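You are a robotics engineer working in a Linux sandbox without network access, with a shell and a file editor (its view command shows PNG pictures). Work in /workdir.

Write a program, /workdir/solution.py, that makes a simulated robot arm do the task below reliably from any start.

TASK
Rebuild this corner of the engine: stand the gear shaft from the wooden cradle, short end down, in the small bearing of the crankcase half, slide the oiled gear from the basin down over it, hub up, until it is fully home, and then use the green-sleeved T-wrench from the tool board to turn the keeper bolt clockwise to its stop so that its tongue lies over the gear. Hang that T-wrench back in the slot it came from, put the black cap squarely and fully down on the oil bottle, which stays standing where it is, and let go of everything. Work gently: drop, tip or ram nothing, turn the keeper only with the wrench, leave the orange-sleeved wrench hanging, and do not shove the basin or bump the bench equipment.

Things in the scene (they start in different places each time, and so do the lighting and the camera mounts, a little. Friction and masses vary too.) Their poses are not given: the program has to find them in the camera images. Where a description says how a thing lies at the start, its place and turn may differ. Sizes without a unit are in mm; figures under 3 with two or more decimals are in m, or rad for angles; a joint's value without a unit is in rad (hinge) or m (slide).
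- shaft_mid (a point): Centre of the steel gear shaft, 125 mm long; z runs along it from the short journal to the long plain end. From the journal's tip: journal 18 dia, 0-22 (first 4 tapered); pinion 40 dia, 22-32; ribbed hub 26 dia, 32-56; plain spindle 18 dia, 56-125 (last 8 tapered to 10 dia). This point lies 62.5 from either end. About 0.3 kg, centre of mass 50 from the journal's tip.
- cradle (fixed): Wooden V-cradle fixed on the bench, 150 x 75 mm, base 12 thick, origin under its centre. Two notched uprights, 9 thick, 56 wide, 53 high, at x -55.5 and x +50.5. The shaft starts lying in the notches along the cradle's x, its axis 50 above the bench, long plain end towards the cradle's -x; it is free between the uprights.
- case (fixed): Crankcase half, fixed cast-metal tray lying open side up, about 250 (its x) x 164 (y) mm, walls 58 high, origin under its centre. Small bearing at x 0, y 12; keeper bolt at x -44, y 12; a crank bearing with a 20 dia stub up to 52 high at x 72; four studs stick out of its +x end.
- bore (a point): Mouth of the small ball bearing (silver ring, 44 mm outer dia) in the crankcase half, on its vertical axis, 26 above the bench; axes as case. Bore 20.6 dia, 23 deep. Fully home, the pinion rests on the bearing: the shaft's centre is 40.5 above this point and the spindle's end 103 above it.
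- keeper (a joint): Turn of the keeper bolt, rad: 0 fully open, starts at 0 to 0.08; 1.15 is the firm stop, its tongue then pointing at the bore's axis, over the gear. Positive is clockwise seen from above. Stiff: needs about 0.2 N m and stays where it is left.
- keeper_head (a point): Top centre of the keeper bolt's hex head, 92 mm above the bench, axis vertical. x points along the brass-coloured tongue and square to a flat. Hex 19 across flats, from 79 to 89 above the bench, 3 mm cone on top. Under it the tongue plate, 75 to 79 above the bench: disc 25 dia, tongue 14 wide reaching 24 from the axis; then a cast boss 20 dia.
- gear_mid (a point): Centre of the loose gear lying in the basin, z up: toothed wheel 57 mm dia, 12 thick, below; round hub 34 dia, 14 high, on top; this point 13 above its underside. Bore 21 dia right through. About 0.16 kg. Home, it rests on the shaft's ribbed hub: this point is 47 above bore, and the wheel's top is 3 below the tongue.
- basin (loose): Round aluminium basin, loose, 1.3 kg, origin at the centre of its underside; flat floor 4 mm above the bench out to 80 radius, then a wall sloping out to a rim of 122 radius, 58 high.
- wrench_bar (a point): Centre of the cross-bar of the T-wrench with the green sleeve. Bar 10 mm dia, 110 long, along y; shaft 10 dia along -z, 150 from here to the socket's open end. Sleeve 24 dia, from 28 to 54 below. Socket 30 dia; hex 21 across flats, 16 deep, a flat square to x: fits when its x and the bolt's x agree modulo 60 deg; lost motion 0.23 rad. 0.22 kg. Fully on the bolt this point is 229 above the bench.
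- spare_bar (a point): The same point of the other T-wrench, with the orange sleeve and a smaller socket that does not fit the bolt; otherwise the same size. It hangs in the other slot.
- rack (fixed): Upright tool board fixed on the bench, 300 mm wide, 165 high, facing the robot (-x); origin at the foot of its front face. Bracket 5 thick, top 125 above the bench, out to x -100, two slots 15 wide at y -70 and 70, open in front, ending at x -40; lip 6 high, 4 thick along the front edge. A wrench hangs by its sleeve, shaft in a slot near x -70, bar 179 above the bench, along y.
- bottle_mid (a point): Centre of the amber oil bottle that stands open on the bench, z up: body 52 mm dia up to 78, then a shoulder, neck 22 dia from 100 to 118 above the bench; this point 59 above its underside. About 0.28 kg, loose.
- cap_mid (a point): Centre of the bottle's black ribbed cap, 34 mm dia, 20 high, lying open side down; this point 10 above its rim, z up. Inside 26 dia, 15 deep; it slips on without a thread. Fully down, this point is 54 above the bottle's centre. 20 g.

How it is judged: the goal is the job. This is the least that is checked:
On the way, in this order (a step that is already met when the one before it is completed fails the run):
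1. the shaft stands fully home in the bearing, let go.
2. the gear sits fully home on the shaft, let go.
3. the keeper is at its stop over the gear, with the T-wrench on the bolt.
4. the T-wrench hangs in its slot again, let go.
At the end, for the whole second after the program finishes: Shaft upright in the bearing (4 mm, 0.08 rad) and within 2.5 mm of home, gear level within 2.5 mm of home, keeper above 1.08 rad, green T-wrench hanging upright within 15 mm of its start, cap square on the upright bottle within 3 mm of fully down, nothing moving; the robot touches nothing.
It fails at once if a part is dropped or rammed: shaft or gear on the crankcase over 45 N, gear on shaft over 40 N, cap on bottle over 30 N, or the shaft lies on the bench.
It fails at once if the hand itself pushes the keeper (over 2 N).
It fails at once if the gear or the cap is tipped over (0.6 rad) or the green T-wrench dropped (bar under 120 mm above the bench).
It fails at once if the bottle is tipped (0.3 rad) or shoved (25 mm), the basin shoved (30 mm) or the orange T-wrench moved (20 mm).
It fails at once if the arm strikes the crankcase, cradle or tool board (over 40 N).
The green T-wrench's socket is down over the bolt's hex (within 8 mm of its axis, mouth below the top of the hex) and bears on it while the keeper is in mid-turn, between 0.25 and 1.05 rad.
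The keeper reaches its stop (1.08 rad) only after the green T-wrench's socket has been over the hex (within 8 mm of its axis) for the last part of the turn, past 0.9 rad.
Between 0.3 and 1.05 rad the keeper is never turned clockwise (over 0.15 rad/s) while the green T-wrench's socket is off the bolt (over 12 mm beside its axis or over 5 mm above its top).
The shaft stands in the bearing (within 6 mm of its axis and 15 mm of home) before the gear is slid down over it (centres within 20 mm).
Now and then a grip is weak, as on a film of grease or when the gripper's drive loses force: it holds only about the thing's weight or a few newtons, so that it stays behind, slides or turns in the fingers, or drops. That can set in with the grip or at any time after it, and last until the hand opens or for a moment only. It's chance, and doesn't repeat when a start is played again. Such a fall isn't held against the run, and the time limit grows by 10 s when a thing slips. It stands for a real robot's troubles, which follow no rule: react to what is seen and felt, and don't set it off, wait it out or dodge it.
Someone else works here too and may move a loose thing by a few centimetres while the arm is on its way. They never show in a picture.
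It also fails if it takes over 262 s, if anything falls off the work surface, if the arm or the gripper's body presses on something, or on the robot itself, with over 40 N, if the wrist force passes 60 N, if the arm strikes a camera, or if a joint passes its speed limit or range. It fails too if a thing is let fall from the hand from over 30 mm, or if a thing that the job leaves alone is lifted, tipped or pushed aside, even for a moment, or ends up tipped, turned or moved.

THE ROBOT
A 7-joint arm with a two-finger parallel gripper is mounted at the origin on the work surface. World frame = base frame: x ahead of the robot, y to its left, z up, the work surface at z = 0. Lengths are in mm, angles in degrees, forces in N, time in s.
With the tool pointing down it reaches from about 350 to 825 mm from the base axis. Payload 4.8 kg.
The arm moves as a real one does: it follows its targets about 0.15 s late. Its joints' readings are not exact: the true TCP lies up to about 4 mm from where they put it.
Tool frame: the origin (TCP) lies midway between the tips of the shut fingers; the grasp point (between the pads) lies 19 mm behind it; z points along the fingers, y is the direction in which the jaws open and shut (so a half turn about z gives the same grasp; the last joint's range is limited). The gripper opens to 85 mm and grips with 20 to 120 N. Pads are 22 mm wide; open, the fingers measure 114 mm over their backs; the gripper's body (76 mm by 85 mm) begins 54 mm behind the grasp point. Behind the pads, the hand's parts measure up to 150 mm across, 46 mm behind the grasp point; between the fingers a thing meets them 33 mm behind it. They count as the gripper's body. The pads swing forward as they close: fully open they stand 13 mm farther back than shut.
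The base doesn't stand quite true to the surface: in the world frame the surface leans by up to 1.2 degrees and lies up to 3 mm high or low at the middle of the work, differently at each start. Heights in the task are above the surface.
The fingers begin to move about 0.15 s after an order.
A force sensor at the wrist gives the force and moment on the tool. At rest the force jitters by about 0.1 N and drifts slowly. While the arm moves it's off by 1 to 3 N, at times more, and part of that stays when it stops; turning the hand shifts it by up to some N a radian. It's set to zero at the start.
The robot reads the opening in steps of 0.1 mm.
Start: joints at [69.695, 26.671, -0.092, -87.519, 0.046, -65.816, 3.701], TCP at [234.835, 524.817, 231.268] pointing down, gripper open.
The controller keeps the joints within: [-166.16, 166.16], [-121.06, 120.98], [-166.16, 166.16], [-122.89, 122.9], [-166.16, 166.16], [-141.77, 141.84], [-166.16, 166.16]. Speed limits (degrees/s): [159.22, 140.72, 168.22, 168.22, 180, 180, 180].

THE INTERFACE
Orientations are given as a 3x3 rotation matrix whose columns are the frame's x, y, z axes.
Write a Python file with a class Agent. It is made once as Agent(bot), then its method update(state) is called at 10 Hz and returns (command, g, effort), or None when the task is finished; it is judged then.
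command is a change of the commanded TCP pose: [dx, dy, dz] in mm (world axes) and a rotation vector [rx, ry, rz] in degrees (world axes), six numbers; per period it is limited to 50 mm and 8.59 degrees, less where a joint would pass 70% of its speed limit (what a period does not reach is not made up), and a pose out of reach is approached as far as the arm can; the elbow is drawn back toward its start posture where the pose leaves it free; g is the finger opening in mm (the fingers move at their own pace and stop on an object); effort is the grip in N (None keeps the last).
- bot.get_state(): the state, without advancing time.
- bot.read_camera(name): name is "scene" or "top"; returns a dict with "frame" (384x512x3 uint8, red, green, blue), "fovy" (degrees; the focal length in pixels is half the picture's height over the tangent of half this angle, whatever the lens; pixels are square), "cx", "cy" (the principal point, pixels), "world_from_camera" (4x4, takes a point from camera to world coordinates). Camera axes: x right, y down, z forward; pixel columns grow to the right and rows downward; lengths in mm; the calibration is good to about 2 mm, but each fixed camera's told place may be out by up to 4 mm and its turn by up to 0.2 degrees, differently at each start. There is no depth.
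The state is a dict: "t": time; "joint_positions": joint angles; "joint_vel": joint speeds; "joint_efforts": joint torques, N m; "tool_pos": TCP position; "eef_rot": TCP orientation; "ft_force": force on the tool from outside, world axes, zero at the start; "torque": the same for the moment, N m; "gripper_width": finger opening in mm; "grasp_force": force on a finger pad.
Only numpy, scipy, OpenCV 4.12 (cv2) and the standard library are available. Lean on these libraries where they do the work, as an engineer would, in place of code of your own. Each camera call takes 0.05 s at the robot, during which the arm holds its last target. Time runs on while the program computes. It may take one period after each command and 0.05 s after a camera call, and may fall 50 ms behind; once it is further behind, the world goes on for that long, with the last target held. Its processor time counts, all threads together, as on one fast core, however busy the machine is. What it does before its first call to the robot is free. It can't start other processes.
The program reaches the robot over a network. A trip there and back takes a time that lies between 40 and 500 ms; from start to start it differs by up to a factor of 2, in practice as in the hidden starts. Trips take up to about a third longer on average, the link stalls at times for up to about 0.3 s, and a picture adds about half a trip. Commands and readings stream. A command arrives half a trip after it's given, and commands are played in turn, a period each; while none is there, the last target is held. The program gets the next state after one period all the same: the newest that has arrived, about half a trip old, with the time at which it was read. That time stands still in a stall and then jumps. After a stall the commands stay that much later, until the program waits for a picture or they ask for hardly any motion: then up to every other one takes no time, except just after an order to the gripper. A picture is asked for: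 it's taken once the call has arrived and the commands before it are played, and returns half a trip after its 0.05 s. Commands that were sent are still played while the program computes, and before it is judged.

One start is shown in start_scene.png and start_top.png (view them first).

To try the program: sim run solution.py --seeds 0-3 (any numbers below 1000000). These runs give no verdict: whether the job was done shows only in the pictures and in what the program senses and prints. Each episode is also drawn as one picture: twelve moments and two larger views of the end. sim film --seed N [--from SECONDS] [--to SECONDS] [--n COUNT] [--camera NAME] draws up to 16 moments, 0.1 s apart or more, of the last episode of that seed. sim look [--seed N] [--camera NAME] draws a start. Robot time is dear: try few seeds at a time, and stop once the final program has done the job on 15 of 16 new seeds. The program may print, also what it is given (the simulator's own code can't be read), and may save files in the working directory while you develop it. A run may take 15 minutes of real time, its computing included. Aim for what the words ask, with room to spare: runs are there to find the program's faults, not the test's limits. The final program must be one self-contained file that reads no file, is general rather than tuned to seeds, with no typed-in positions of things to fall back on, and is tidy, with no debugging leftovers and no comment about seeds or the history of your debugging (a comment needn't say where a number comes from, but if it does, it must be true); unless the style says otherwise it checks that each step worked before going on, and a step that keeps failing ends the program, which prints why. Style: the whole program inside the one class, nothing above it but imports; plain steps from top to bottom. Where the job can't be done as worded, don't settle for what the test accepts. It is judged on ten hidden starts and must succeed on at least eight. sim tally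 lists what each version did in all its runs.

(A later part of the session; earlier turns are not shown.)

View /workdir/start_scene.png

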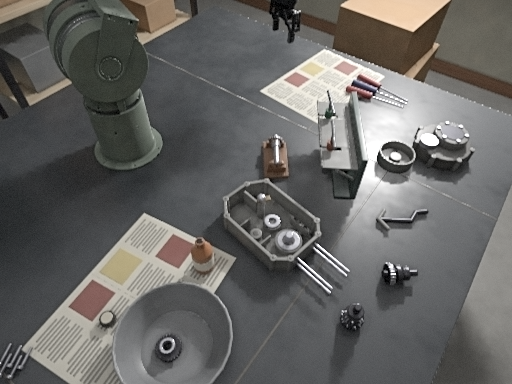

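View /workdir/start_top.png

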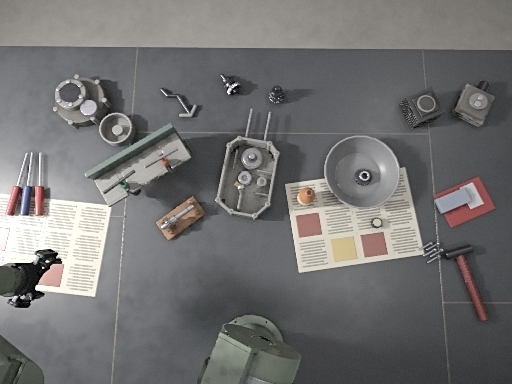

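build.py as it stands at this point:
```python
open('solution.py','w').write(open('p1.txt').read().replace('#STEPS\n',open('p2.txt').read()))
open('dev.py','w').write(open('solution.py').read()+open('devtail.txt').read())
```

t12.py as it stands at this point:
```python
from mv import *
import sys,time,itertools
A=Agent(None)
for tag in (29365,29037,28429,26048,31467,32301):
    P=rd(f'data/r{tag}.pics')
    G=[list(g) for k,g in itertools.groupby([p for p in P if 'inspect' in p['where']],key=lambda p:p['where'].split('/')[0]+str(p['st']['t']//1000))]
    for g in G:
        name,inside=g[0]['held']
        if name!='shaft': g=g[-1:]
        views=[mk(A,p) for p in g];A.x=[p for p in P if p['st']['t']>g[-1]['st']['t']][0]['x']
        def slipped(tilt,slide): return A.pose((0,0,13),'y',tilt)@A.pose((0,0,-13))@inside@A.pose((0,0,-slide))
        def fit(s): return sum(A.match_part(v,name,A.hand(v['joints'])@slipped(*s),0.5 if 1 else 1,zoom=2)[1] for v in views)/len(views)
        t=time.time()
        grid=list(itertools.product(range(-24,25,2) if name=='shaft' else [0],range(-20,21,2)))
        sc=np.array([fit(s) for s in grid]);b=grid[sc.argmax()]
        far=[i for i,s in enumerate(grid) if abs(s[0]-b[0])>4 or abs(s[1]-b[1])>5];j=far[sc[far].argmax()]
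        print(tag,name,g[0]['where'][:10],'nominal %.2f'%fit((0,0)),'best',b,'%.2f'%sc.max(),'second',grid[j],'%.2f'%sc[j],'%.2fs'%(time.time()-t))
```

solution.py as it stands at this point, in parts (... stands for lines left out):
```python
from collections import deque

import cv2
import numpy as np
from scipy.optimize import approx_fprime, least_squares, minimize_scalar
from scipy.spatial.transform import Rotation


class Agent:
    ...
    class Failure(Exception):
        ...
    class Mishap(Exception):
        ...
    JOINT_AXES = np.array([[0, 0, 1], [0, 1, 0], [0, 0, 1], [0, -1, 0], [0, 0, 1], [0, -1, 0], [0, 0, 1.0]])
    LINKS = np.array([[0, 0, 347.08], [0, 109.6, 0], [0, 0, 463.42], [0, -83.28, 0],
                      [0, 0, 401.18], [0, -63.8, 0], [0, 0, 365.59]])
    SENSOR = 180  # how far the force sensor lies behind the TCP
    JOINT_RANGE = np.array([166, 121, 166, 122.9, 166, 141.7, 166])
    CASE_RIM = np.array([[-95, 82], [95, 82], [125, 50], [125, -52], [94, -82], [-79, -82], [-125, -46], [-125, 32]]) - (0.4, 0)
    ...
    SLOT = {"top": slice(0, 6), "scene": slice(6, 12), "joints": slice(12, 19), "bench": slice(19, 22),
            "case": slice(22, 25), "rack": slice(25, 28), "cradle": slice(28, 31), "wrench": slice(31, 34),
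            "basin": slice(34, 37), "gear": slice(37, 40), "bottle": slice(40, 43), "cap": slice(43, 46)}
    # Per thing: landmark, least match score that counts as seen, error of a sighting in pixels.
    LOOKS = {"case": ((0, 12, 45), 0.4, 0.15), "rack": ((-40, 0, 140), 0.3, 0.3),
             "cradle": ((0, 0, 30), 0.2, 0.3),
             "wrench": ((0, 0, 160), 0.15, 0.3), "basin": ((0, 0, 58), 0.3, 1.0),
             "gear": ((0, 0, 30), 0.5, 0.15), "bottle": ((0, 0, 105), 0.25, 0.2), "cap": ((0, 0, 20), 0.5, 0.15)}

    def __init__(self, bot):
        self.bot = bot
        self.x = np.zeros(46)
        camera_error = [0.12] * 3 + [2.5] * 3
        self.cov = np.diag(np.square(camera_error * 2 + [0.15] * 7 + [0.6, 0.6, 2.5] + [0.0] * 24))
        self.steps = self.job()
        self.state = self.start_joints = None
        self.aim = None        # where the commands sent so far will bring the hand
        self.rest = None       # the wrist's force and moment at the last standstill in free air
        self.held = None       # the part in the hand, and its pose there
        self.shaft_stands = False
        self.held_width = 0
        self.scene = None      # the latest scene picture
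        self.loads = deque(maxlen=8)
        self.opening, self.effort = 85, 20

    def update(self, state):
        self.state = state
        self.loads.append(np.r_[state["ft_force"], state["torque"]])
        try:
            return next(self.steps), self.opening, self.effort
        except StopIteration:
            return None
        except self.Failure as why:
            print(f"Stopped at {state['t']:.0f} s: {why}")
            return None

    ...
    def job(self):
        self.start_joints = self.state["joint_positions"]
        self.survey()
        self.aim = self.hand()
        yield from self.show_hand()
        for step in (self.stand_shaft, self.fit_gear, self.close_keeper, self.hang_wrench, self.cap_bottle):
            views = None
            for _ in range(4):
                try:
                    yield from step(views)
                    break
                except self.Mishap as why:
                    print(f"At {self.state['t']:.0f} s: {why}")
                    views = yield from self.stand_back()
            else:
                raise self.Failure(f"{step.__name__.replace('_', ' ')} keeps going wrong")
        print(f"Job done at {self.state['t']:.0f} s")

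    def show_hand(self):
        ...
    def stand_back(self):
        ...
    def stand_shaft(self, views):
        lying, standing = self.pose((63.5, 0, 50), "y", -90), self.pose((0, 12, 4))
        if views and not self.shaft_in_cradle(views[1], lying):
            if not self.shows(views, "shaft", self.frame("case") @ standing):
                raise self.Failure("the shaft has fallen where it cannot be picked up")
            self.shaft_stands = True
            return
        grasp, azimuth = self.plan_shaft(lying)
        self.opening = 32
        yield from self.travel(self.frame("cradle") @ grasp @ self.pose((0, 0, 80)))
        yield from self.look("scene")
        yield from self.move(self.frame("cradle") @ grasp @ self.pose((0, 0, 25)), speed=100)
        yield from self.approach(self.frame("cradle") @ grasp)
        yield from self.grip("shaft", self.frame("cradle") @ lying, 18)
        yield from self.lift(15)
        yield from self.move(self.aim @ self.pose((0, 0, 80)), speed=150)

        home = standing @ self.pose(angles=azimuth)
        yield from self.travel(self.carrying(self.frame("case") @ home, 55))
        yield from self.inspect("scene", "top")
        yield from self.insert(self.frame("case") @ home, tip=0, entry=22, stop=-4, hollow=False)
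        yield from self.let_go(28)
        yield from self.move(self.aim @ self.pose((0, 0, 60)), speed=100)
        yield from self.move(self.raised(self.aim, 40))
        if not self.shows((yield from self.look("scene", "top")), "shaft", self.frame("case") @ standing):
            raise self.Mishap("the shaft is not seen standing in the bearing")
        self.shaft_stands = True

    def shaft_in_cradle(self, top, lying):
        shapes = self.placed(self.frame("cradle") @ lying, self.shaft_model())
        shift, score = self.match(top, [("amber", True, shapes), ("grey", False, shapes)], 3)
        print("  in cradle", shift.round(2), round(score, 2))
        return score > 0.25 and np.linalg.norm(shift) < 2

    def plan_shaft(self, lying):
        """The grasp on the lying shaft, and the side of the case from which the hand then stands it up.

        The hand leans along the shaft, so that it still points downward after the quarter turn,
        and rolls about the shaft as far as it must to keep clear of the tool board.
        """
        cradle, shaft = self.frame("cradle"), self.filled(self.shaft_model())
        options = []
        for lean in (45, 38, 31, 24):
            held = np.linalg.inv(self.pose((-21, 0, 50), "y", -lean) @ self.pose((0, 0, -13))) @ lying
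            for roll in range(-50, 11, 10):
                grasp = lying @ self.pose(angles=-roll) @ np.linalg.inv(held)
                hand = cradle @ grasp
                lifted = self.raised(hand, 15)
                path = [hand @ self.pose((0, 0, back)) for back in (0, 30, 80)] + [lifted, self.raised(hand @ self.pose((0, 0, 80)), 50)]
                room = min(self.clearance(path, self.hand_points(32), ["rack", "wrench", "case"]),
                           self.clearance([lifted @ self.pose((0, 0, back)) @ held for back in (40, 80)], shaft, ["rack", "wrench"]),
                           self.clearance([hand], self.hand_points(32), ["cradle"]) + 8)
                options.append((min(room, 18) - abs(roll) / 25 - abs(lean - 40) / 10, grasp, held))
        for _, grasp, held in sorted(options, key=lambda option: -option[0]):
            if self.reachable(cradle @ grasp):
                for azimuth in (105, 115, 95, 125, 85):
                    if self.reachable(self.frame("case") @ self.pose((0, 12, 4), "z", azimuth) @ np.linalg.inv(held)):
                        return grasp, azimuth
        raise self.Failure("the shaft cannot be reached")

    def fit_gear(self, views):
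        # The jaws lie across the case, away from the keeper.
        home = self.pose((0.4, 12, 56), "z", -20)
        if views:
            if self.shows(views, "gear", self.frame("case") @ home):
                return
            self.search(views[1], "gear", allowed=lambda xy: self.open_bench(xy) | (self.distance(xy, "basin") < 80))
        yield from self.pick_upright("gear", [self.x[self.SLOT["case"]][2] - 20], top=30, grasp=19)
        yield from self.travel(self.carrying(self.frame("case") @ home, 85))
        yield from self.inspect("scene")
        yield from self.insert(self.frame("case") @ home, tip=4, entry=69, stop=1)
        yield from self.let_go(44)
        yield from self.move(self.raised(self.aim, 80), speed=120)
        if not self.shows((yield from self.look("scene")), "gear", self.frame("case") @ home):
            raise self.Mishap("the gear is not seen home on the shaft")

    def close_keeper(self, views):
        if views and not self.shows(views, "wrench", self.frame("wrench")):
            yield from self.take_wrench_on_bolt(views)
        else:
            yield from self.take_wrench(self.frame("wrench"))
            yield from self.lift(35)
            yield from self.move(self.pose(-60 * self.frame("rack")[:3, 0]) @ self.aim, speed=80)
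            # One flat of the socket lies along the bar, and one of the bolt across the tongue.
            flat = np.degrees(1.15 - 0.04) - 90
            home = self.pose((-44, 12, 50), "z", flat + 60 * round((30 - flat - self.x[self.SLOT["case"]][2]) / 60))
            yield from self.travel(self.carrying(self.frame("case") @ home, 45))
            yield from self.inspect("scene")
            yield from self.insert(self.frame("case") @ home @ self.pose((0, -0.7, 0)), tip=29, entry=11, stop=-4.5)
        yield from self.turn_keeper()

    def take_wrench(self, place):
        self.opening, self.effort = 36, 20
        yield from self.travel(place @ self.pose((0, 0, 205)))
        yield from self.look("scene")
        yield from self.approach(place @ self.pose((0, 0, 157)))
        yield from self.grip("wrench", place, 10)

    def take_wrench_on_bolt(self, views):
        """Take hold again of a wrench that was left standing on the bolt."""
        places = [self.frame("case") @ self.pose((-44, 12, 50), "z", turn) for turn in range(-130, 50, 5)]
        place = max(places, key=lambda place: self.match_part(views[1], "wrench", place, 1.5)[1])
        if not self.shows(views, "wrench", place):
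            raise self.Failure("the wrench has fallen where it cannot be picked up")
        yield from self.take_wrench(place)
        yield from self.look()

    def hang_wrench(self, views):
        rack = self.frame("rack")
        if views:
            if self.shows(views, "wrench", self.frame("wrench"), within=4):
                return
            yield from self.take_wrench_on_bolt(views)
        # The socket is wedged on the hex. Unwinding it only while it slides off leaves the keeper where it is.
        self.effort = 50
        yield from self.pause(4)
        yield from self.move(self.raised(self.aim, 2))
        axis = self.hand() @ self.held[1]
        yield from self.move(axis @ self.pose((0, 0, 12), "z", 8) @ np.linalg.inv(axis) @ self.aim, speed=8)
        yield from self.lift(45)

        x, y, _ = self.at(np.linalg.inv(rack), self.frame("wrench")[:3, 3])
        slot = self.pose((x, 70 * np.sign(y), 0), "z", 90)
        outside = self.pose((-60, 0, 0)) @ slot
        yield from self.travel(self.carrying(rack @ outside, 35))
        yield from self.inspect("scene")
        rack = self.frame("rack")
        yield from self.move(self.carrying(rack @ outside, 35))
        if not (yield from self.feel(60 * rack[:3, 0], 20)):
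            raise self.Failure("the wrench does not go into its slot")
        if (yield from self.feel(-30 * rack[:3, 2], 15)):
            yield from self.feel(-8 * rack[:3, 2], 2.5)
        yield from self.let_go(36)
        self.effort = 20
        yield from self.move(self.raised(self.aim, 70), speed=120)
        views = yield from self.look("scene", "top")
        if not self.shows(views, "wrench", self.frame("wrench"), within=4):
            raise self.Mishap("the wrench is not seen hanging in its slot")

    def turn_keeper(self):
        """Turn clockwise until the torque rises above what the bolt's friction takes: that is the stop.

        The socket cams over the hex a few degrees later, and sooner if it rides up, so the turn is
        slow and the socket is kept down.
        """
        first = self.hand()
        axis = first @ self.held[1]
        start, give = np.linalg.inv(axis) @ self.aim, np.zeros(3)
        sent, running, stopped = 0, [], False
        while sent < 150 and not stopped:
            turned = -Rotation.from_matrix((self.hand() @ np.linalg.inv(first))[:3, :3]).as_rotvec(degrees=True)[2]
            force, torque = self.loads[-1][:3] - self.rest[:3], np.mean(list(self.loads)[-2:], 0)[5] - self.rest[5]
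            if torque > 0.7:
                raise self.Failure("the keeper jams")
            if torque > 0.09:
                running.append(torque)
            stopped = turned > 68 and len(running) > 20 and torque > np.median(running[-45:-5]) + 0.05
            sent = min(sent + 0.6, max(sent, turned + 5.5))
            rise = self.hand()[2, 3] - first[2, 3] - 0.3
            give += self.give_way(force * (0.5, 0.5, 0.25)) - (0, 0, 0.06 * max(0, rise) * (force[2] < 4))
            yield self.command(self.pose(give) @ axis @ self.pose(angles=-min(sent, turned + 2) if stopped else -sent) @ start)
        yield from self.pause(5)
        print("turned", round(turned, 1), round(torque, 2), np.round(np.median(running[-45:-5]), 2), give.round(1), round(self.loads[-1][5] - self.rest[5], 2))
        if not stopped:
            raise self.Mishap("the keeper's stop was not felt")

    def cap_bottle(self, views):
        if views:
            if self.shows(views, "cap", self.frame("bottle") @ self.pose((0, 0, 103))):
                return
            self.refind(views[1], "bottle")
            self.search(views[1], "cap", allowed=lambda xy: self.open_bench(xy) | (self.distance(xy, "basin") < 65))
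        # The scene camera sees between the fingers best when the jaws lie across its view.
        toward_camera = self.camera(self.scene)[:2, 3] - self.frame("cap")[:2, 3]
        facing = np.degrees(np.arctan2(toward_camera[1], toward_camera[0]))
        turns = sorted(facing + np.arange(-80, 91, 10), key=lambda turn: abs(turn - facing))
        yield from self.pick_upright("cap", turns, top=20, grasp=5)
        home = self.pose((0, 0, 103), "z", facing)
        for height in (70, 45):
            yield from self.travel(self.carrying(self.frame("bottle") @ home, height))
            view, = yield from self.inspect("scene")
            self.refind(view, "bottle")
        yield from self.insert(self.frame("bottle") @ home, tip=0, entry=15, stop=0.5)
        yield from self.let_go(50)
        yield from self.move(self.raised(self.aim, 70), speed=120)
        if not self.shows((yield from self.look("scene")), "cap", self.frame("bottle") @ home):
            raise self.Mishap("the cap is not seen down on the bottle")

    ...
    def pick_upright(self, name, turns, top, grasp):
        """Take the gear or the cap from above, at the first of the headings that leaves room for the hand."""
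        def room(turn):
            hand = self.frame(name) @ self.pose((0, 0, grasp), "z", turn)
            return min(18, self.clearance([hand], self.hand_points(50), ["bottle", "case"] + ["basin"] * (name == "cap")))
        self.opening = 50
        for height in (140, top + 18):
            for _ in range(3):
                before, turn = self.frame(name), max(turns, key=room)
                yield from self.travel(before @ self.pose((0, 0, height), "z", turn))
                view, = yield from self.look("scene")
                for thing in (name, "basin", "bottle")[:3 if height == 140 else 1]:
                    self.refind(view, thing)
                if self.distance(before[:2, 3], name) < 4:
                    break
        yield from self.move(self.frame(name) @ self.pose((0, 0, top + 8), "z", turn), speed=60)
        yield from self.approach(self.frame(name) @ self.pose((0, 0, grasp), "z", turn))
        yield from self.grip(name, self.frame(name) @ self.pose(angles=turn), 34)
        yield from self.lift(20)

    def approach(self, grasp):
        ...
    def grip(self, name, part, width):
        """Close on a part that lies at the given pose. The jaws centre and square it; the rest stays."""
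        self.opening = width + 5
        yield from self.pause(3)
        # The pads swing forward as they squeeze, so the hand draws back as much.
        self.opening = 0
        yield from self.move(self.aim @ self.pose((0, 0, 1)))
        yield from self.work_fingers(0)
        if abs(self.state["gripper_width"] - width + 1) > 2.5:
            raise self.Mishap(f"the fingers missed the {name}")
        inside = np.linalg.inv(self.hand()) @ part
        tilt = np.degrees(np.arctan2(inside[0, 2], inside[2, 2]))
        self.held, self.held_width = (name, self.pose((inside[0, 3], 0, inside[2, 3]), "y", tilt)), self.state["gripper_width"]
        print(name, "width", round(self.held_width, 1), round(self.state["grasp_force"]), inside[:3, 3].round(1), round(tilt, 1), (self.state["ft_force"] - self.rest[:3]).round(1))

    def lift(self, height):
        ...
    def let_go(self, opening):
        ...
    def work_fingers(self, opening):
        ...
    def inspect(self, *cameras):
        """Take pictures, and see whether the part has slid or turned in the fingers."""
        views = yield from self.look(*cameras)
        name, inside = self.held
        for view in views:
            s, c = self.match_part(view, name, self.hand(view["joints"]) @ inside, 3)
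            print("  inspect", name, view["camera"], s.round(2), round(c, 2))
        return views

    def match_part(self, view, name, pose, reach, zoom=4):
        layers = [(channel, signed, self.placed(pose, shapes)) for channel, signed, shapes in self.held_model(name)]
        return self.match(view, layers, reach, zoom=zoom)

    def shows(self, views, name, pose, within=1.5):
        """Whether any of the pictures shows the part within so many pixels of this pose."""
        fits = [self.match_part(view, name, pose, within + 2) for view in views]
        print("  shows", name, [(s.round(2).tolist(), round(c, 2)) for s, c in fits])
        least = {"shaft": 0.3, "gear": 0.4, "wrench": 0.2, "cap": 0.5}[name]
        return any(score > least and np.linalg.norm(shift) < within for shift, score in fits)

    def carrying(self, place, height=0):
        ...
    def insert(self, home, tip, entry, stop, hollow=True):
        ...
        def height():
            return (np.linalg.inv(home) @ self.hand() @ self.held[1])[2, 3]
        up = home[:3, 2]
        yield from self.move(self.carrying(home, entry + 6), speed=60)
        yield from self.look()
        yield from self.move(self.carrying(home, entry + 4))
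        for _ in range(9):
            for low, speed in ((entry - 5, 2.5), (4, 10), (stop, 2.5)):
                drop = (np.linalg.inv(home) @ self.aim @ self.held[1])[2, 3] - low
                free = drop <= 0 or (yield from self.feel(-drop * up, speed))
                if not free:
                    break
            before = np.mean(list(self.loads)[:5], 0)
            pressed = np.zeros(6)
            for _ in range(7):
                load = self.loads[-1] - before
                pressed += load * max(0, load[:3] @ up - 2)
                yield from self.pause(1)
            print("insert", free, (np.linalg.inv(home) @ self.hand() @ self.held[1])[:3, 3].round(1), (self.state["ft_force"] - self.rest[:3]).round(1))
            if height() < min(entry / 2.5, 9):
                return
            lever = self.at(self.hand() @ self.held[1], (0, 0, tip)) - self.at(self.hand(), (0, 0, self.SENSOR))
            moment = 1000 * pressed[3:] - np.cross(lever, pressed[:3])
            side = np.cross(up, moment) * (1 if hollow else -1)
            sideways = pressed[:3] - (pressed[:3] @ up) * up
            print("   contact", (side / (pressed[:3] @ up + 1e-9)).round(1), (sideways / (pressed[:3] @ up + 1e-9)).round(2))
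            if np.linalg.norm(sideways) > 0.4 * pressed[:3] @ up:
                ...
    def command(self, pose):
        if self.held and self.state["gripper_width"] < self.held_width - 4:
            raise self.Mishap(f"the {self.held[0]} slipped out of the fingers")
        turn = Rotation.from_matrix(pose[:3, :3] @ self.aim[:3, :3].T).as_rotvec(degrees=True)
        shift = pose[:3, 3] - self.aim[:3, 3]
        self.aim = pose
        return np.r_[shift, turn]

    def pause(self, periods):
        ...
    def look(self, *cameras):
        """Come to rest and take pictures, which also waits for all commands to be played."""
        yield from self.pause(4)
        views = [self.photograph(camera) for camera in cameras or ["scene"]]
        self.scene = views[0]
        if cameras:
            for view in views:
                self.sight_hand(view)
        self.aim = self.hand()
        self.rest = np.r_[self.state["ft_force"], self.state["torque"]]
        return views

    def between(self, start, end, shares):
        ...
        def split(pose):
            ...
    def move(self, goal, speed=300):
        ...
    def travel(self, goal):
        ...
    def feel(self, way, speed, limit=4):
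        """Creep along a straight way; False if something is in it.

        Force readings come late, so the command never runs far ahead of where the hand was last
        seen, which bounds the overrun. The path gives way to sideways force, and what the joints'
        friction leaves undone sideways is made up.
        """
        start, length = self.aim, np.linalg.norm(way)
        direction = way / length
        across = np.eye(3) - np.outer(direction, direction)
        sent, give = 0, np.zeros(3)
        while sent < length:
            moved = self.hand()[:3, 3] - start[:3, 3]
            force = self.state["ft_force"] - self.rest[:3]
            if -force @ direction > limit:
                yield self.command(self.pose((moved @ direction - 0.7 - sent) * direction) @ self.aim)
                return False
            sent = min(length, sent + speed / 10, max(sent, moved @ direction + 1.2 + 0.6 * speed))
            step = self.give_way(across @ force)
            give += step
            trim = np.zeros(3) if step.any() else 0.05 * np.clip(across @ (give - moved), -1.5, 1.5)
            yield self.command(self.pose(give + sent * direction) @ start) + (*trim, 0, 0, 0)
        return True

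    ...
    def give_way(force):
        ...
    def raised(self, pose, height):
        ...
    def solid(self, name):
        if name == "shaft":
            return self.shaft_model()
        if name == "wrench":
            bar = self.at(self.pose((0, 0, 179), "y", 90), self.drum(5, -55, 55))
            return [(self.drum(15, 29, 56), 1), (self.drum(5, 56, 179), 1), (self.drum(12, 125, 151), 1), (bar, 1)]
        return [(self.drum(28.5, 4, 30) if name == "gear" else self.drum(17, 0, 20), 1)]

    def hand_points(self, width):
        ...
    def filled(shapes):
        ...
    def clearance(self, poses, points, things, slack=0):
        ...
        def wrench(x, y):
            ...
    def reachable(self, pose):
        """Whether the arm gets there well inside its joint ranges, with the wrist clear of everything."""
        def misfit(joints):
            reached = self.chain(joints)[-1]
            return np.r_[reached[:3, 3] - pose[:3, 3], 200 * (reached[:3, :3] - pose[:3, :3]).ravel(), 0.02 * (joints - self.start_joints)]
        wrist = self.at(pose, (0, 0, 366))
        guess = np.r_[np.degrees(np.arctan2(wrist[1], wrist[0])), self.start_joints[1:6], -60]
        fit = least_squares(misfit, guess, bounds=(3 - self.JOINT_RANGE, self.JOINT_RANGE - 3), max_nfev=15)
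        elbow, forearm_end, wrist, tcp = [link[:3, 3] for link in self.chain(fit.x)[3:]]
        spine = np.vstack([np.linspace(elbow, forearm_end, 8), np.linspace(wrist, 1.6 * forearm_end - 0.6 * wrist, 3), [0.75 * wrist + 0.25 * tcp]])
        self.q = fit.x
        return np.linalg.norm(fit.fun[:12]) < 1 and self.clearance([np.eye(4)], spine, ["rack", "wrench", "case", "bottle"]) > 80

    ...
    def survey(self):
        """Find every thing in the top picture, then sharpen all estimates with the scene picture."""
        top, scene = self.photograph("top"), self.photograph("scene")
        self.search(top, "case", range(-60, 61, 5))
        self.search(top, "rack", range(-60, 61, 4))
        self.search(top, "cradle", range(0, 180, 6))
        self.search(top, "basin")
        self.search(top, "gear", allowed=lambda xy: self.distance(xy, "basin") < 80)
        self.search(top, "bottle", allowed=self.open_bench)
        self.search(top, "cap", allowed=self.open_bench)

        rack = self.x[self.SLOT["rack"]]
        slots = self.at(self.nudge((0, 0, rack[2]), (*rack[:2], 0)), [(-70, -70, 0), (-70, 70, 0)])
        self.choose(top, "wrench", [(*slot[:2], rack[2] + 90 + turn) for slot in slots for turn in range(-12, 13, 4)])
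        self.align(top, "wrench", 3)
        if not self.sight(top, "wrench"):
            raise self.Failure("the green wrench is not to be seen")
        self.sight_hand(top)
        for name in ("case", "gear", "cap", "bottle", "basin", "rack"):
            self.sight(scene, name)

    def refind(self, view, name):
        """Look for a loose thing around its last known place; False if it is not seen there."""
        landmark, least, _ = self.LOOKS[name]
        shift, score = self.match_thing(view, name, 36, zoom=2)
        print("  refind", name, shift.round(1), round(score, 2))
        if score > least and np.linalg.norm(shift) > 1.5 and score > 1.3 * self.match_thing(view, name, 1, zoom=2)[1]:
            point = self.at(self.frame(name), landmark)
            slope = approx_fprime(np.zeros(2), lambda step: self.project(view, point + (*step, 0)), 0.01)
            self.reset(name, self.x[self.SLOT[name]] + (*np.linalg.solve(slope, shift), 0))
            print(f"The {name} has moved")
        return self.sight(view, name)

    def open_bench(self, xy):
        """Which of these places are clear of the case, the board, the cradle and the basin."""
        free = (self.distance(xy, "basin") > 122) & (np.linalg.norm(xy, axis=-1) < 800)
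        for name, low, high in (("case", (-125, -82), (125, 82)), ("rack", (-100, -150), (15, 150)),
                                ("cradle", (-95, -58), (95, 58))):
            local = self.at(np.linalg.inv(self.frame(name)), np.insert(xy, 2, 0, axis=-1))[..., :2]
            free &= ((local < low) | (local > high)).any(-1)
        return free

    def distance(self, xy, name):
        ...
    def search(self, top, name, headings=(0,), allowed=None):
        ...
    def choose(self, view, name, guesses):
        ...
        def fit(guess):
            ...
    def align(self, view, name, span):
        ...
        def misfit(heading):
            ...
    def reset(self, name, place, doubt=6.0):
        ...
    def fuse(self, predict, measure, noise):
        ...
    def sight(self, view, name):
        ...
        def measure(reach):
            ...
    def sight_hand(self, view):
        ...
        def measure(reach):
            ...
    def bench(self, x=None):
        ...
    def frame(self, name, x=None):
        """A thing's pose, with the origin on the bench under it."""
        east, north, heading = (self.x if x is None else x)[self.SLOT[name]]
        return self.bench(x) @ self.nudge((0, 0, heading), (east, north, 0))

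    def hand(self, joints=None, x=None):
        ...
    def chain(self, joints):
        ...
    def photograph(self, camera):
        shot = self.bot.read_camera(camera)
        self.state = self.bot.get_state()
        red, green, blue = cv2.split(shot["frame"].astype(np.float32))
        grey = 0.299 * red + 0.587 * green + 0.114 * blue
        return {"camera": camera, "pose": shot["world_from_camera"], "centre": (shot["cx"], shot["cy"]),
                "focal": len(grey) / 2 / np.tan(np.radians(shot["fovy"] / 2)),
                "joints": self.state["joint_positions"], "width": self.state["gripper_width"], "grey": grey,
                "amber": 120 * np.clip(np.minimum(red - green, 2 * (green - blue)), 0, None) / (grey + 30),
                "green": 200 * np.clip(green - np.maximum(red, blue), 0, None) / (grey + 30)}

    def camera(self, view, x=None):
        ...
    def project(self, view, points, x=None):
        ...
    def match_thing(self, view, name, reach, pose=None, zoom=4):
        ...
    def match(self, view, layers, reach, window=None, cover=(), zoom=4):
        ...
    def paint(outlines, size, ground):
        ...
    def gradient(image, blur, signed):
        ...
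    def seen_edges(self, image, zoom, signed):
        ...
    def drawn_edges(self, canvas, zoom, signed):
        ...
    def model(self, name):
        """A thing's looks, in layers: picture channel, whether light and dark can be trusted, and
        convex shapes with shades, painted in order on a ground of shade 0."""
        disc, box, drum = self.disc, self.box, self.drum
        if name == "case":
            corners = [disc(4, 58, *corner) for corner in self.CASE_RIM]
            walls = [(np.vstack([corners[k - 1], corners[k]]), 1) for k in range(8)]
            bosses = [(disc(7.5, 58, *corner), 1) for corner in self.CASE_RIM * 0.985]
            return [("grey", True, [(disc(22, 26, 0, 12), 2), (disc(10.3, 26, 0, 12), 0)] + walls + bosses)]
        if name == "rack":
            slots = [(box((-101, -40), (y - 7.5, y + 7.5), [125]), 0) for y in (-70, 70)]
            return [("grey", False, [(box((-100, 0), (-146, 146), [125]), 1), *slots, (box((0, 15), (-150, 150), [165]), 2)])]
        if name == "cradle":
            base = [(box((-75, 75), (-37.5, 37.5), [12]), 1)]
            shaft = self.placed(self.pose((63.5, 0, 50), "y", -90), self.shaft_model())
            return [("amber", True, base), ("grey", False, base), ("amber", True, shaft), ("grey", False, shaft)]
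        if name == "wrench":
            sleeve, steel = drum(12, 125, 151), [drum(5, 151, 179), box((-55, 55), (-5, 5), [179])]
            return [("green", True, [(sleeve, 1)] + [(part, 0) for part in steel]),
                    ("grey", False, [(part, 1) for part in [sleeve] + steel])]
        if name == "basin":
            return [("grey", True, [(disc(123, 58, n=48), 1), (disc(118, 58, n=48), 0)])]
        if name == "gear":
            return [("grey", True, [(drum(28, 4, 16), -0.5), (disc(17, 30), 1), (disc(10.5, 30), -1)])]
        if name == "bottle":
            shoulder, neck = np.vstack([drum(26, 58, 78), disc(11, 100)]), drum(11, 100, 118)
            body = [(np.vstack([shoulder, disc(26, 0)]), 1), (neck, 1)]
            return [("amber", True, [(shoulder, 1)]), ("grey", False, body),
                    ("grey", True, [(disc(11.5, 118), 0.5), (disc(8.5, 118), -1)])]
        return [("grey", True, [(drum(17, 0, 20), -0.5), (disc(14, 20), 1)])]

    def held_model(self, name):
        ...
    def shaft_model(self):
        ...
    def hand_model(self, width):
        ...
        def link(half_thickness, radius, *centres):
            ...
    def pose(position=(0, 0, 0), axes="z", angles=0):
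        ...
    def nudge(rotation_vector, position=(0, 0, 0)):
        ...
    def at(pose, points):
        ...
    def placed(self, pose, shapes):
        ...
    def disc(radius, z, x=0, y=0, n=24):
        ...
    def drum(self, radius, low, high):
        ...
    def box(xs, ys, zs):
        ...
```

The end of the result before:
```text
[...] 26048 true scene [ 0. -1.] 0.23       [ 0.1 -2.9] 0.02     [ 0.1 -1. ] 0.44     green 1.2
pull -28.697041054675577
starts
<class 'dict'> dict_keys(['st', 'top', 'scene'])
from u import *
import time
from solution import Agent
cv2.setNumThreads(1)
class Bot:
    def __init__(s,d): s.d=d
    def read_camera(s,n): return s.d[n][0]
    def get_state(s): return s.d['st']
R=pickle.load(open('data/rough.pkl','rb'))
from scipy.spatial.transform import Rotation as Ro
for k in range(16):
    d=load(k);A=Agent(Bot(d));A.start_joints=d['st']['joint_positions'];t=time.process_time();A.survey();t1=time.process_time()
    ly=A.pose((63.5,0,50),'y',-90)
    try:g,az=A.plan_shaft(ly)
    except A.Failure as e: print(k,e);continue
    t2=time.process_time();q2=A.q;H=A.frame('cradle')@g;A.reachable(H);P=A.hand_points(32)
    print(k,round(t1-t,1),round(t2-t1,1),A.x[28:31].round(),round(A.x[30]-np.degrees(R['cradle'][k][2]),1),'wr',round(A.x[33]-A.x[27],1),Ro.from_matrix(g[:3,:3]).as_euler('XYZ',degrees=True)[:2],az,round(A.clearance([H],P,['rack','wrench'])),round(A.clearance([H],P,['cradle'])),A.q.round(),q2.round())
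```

```bash
cd /workdir && cp p1.txt p1.bak && cp p2.txt p2.bak && cat > ed1.py <<'E'
def sub(fn,pairs):
    s=open(fn).read()
    for a,b in pairs:
        assert s.count(a)==1,(s.count(a),a)
        s=s.replace(a,b)
    open(fn,'w').write(s)
def span(fn,a,b):
    s=open(fn).read();i=s.index(a);return s[i:s.index(b,i)]
E
cat > ed2.py <<'E'
from ed1 import *
sub('p1.txt',[
('from collections import deque\n','from collections import deque\nfrom itertools import product\n'),
('"gear": ((0, 0, 30), 0.5','"gear": ((0, 0, 26), 0.5'),
("        self.aim = None        # where the commands sent so far will bring the hand\n",
 "        self.ordered = None    # the sum of all commands, as the joints' readings would put it\n        self.aim = None        # the true pose to which those commands bring the hand\n"),
("        self.shaft_stands = False\n        self.held_width = 0\n","        self.held_width = 0\n        self.shaft_stands = False\n        self.keeper_open = np.degrees(1.15 - 0.04)  # how far the keeper has still to turn\n"),
("        self.scene = None      # the latest scene picture\n","        self.scene = None      # the first scene picture\n"),
('''        top, scene = self.photograph("top"), self.photograph("scene")
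''','''        top, self.scene = self.photograph("top"), self.photograph("scene")
'''),
("self.sight(scene, name)","self.sight(self.scene, name)"),
('''        print("  refind", name, shift.round(1), round(score, 2))
''',''),
('''        """A thing's pose, with the origin on the bench under it."""
        east, north, heading = (self.x if x is None else x)[self.SLOT[name]]
        return self.bench(x) @ self.nudge((0, 0, heading), (east, north, 0))
''','''        """A thing's pose, with the origin under it, on the bench or on the basin's floor."""
        east, north, heading = (self.x if x is None else x)[self.SLOT[name]]
        in_basin = name in ("gear", "cap") and np.linalg.norm(self.x[self.SLOT[name]][:2] - self.x[self.SLOT["basin"]][:2]) < 100
        return self.bench(x) @ self.nudge((0, 0, heading), (east, north, 4 * in_basin))
'''),
("(drum(28, 4, 16), -0.5), (disc(17, 30), 1), (disc(10.5, 30), -1)","(drum(28, 0, 12), -0.5), (disc(17, 26), 1), (disc(10.5, 26), -1)"),
('''        if name == "wrench":
            return [("grey", False, self.solid(name)), self.model(name)[0]]
''',''),
('''"joints": self.state["joint_positions"], "width": self.state["gripper_width"], "grey": grey,
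''','''"joints": self.state["joint_positions"], "width": self.state["gripper_width"],
                "grey": grey, "brass": red - blue,
'''),
("    def open_bench(self, xy):",'''    def keeper_angle(self, view):
        """How far the brass tongue points anticlockwise of the bore, or None if it is hidden."""
        angles = np.arange(-40, 111)
        rays = np.c_[np.cos(np.radians(angles)), np.sin(np.radians(angles)), np.zeros(len(angles))]
        arc = np.arange(17, 24, 0.5)[:, None, None] * rays + (-44, 12, 79)
        pixels = self.project(view, self.at(self.frame("case"), arc)).astype(np.float32)
        brass = cv2.remap(view["brass"], pixels, None, cv2.INTER_LINEAR).mean(0)
        return np.average(angles, weights=(brass - brass.min() - np.ptp(brass) / 2).clip(0)) if np.ptp(brass) > 7 else None

    def open_bench(self, xy):'''),
])
f='p2.txt'
sub(f,[
('''            return next(self.steps), self.opening, self.effort
        except StopIteration:
            return None
        except self.Failure as why:
            print(f"Stopped at {state['t']:.0f} s: {why}")
            return None
''','''            command = next(self.steps)
        except StopIteration:
            return None
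        except self.Failure as why:
            print(f"Stopped at {state['t']:.0f} s: {why}")
            return None
        self.ordered[:3, :3] = self.nudge(command[3:])[:3, :3] @ self.ordered[:3, :3]
        self.ordered[:3, 3] += command[:3]
        return command, self.opening, self.effort
'''),
("        self.survey()\n","        self.ordered = self.chain(self.start_joints)[-1]\n        self.survey()\n"),
('''        self.opening = 32
''','''        self.opening, self.effort = 32, 30
'''),
('''        yield from self.lift(15)
''','''        yield from self.lift(15)
        if not self.carries_shaft():
            yield from self.feel(-14 * self.bench()[:3, 2], 5)
            raise self.Mishap("the shaft turns in the fingers")
'''),
("tip=0, entry=22, stop=-4,","tip=0, entry=22, stop=-3,"),
('''        print("  in cradle", shift.round(2), round(score, 2))
''',''),
("    def plan_shaft(self, lying):",'''    def carries_shaft(self):
        """Whether the wrist feels the moment of the shaft's whole weight."""
        lever = self.at(self.hand() @ self.held[1], (0, 0, 50)) - self.at(self.hand(), (0, 0, self.SENSOR))
        moment = np.cross(lever / 1000, (0, 0, -0.3 * 9.81))
        return (self.state["torque"] - self.rest[3:]) @ moment > 0.55 * moment @ moment

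    def plan_shaft(self, lying):'''),
("self.pose((-21, 0, 50)","self.pose((-17, 0, 50)"),
("self.pose((0.4, 12, 56)","self.pose((0.4, 12, 60)"),
("top=30, grasp=19","top=26, grasp=15"),
("tip=4, entry=69, stop=1)","tip=0, entry=69, stop=1.5)"),
(span(f,"    def close_keeper","    def cap_bottle"),'''    def close_keeper(self, views):
        if views and not self.shows(views, "wrench", self.frame("wrench"), within=4):
            yield from self.take_wrench_off_bolt(views)
        else:
            yield from self.take_wrench(self.frame("wrench"))
            yield from self.lift(35)
            yield from self.move(self.pose(-60 * self.frame("rack")[:3, 0]) @ self.aim, speed=80)
        tries = 0
        while self.keeper_open > 6:
            tries += 1
            if tries > 3:
                raise self.Failure("the keeper does not come to its stop")
            # One flat of the socket lies along the bar, and one of the bolt across the tongue.
            flat = self.keeper_open - 90
            home = self.pose((-44, 12, 50), "z", flat + 60 * round((30 - flat - self.x[self.SLOT["case"]][2]) / 60))
            yield from self.travel(self.carrying(self.frame("case") @ home, 45))
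            yield from self.inspect("scene")
            yield from self.insert(self.frame("case") @ home @ self.pose((0, -0.7, 0)), tip=29, entry=11, stop=-7)
            yield from self.turn_keeper()
            yield from self.draw_wrench_off()

    def take_wrench(self, place):
        self.opening, self.effort = 36, 20
        yield from self.travel(place @ self.pose((0, 0, 205)))
        yield from self.look("scene")
        yield from self.approach(place @ self.pose((0, 0, 157)))
        yield from self.grip("wrench", place, 10)

    def take_wrench_off_bolt(self, views):
        """Take hold again of a wrench that was left standing on the bolt."""
        places = [self.frame("case") @ self.pose((-44, 12, 50), "z", turn) for turn in range(-120, 60, 4)]
        place = max(places, key=lambda place: self.match_part(views[1], "wrench", place, 1.5)[1])
        if not self.shows(views, "wrench", place, within=3):
            raise self.Failure("the wrench has fallen where it cannot be picked up")
        yield from self.take_wrench(place)
        yield from self.draw_wrench_off()

    def turn_keeper(self):
        """Turn clockwise until the torque rises above what the bolt's friction takes: that is the stop.

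        The socket cams over the hex a few degrees later, and sooner if it rides up, so the turn is
        slow and the socket is kept down.
        """
        first = self.hand()
        axis = first @ self.held[1]
        start, give = np.linalg.inv(axis) @ self.aim, np.array([0, 0, first[2, 3] - self.aim[2, 3]])
        sent, running, stopped = 0, [], False
        while sent < self.keeper_open + 30 and not stopped:
            turned = -Rotation.from_matrix((self.hand() @ np.linalg.inv(first))[:3, :3]).as_rotvec(degrees=True)[2]
            force, torque = self.loads[-1][:3] - self.rest[:3], np.mean(list(self.loads)[-2:], 0)[5] - self.rest[5]
            if torque > 0.7:
                raise self.Failure("the keeper jams")
            if torque > 0.09:
                running.append(torque)
            friction = np.median(running[-45:-5]) if len(running) > 12 else 0.22
            stopped = turned > self.keeper_open + 4.5 and torque > friction + 0.05
            sent = min(sent + 0.6, max(sent, turned + 5.5))
            rise = self.hand()[2, 3] - first[2, 3] - 0.3
            give += self.give_way(force * (0.5, 0.5, 0.25)) - (0, 0, 0.06 * max(0, rise) * (force[2] < 4))
            yield self.command(self.pose(give) @ axis @ self.pose(angles=-min(sent, turned + 2) if stopped else -sent) @ start)
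        yield from self.pause(5)

    def draw_wrench_off(self):
        """Take the socket off the bolt and see where the keeper has got to.

        The socket is wedged on the hex. Unwinding it only while it slides off leaves the keeper
        where it is. That takes a firmer grip, which swings the pads forward, so the hand rises first.
        """
        yield from self.move(self.raised(self.aim, 2))
        self.effort = 45
        yield from self.pause(4)
        axis = self.hand() @ self.held[1]
        yield from self.move(axis @ self.pose((0, 0, 12), "z", 8) @ np.linalg.inv(axis) @ self.aim, speed=8)
        yield from self.move(self.raised(self.aim, 45), speed=60)
        view, = yield from self.inspect("scene")
        self.keeper_open = self.keeper_angle(view)
        if self.keeper_open is None:
            raise self.Failure("the keeper's tongue is not to be seen")

    def hang_wrench(self, views):
        if views:
            if self.shows(views, "wrench", self.frame("wrench"), within=5):
                return
            raise self.Failure("the wrench has fallen where it cannot be picked up")
        x, y, _ = self.at(np.linalg.inv(self.frame("rack")), self.frame("wrench")[:3, 3])
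        outside = self.pose((x - 60, 70 * np.sign(y), 0), "z", 90)
        yield from self.travel(self.carrying(self.frame("rack") @ outside, 35))
        yield from self.look("scene")
        rack = self.frame("rack")
        yield from self.move(self.carrying(rack @ outside, 35))
        if not (yield from self.feel(60 * rack[:3, 0], 20)):
            raise self.Failure("the wrench does not go into its slot")
        if (yield from self.feel(-28 * rack[:3, 2], 15)):
            yield from self.feel(-10 * rack[:3, 2], 2.5)
        yield from self.let_go(36)
        yield from self.move(self.raised(self.aim, 70), speed=120)
        if not self.shows((yield from self.look("scene", "top")), "wrench", self.frame("wrench"), within=4):
            raise self.Mishap("the wrench is not seen hanging in its slot")

'''),
("        self.opening = 50\n","        self.opening, self.effort = 50, 20\n"),
('''            raise self.Mishap(f"the fingers missed the {name}")
''','''            raise self.Mishap(f"the fingers missed the {name}")
        if self.state["grasp_force"] < 0.4 * self.effort:
            raise self.Mishap(f"the grip on the {name} is weak")
'''),
(span(f,'        print(name, "width"','\n    def lift'),''),
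(span(f,'        """Take pictures, and see whether','    def match_part'),'''        """Take pictures, and allow for it if the part has slid down or the shaft has turned in the fingers."""
        def slipped(tilt, slide):
            return self.pose((0, 0, 13), "y", tilt) @ self.pose((0, 0, -13)) @ inside @ self.pose((0, 0, -slide))

        def fit(pose):
            return np.mean([self.match_part(view, name, hand @ pose, 0.5, zoom=2)[1] for view, hand in zip(views, hands)])
        views = yield from self.look(*cameras)
        (name, inside), hands = self.held, [self.hand(view["joints"]) for view in views]
        tilts = range(-6, 25, 2) if name == "shaft" else [0]
        best = max((slipped(*slip) for slip in product(tilts, range(0, 19, 3))), key=fit)
        if fit(best) > 1.1 * fit(inside) + 0.04:
            print(f"The {name} has slipped in the fingers")
            self.held = name, best
        return views

'''),
('''        print("  shows", name, [(s.round(2).tolist(), round(c, 2)) for s, c in fits])
''',''),
('"wrench": 0.2, "cap": 0.5}','"wrench": 0.15, "cap": 0.5}'),
(span(f,'            print("insert"','            if height() <'),''),
(span(f,'            print("   contact"','            if np.linalg.norm(sideways)'),''),
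('''        if self.held and self.state["gripper_width"] < self.held_width - 4:
            raise self.Mishap(f"the {self.held[0]} slipped out of the fingers")
''','''        if self.held and abs(self.state["gripper_width"] - self.held_width) > 4:
            raise self.Mishap(f"the fingers lost their hold on the {self.held[0]}")
'''),
('''        self.scene = views[0]
''',''),
('''        self.aim = self.hand()
        self.rest = np.r_''','''        # The hand is still settling, so the commands tell best where it will stay, unless they were cut short.
        reading = self.chain(self.state["joint_positions"])[-1]
        lead = np.linalg.inv(reading) @ self.ordered
        if np.linalg.norm(lead[:3, 3]) > 7 or Rotation.from_matrix(lead[:3, :3]).magnitude() > np.radians(1.5):
            self.ordered, lead = reading, np.eye(4)
        self.aim = self.hand() @ lead
        self.rest = np.r_'''),
("        sent, give = 0, np.zeros(3)\n        while sent < length:","        sent, lead, give = 0, 1.2 + 0.6 * speed, np.zeros(3)\n        while sent < length:"),
('''            sent = min(length, sent + speed / 10, max(sent, moved @ direction + 1.2 + 0.6 * speed))
''','''            if sent >= moved @ direction + lead - 0.05:
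                lead += 0.03
            sent = min(length, sent + speed / 10, max(sent, moved @ direction + lead))
'''),
("self.drum(28.5, 4, 30)","self.drum(28.5, 0, 26)"),
("        self.q = fit.x\n",""),
])
E
python3 ed2.py && cat >> devtail.txt <<'E'
_Log = Agent
class Agent(_Log):
    def look(s, *c):
        v = yield from super().look(*c)
        if VERB: print('   lead t=%.0f' % s.state['t'], (s.aim[:3,3]-s.hand()[:3,3]).round(1), Rotation.from_matrix((s.aim@np.linalg.inv(s.hand()))[:3,:3]).as_rotvec(degrees=True).round(2))
        return v
    def shows(s, views, name, pose, within=1.5):
        r = super().shows(views, name, pose, within)
        print('  shows', name, r, [(a.round(1).tolist(), round(b, 2)) for a, b in [s.match_part(v, name, pose, within + 2) for v in views]]); return r
    def keeper_angle(s, v):
        r = super().keeper_angle(v); print('  keeper', r); return r
    def grip(s, name, part, w):
        yield from super().grip(name, part, w)
        print(' grip', name, 't=%.0f' % s.state['t'], s.held_width, round(s.state['grasp_force']), (np.linalg.inv(s.hand()) @ part)[:3, 3].round(1), (s.state['ft_force'] - s.rest[:3]).round(1))
    def insert(s, home, **k):
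        t = s.state['t']; yield from super().insert(home, **k)
        print(' insert', s.held[0], '%.0fs' % (s.state['t'] - t), (np.linalg.inv(home) @ s.hand() @ s.held[1])[:3, 3].round(1), (s.state['ft_force'] - s.rest[:3]).round(1))
    def inspect(s, *c):
        b = s.held[1]; v = yield from super().inspect(*c)
        if b is not s.held[1]: print('   slip', (np.linalg.inv(b) @ s.held[1])[:3, 2:].T.round(2).tolist())
        return v
E
sed -i 's/s._f); s._f.flush()/s._f); s._f.flush()/; s/^VERB = 0/VERB = 0/' devtail.txt; python3 build.py; OMP_NUM_THREADS=1 python3 t12.py | grep wrench
```

```text
29365 wrench close_keep nominal 0.26 best (0, 0) 0.26 second (0, -6) 0.24 0.16s
29365 wrench hang_wrenc nominal 0.18 best (0, -2) 0.18 second (0, 4) 0.17 0.10s
29037 wrench close_keep nominal 0.18 best (0, -4) 0.18 second (0, -10) 0.18 0.12s
29037 wrench hang_wrenc nominal 0.25 best (0, -4) 0.30 second (0, -10) 0.29 0.14s
28429 wrench close_keep nominal 0.21 best (0, -4) 0.22 second (0, 2) 0.21 0.12s
28429 wrench hang_wrenc nominal 0.21 best (0, -2) 0.22 second (0, -8) 0.21 0.10s
26048 wrench close_keep nominal 0.28 best (0, -2) 0.28 second (0, -8) 0.25 0.11s
26048 wrench hang_wrenc nominal 0.13 best (0, -6) 0.15 second (0, -12) 0.14 0.10s
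```

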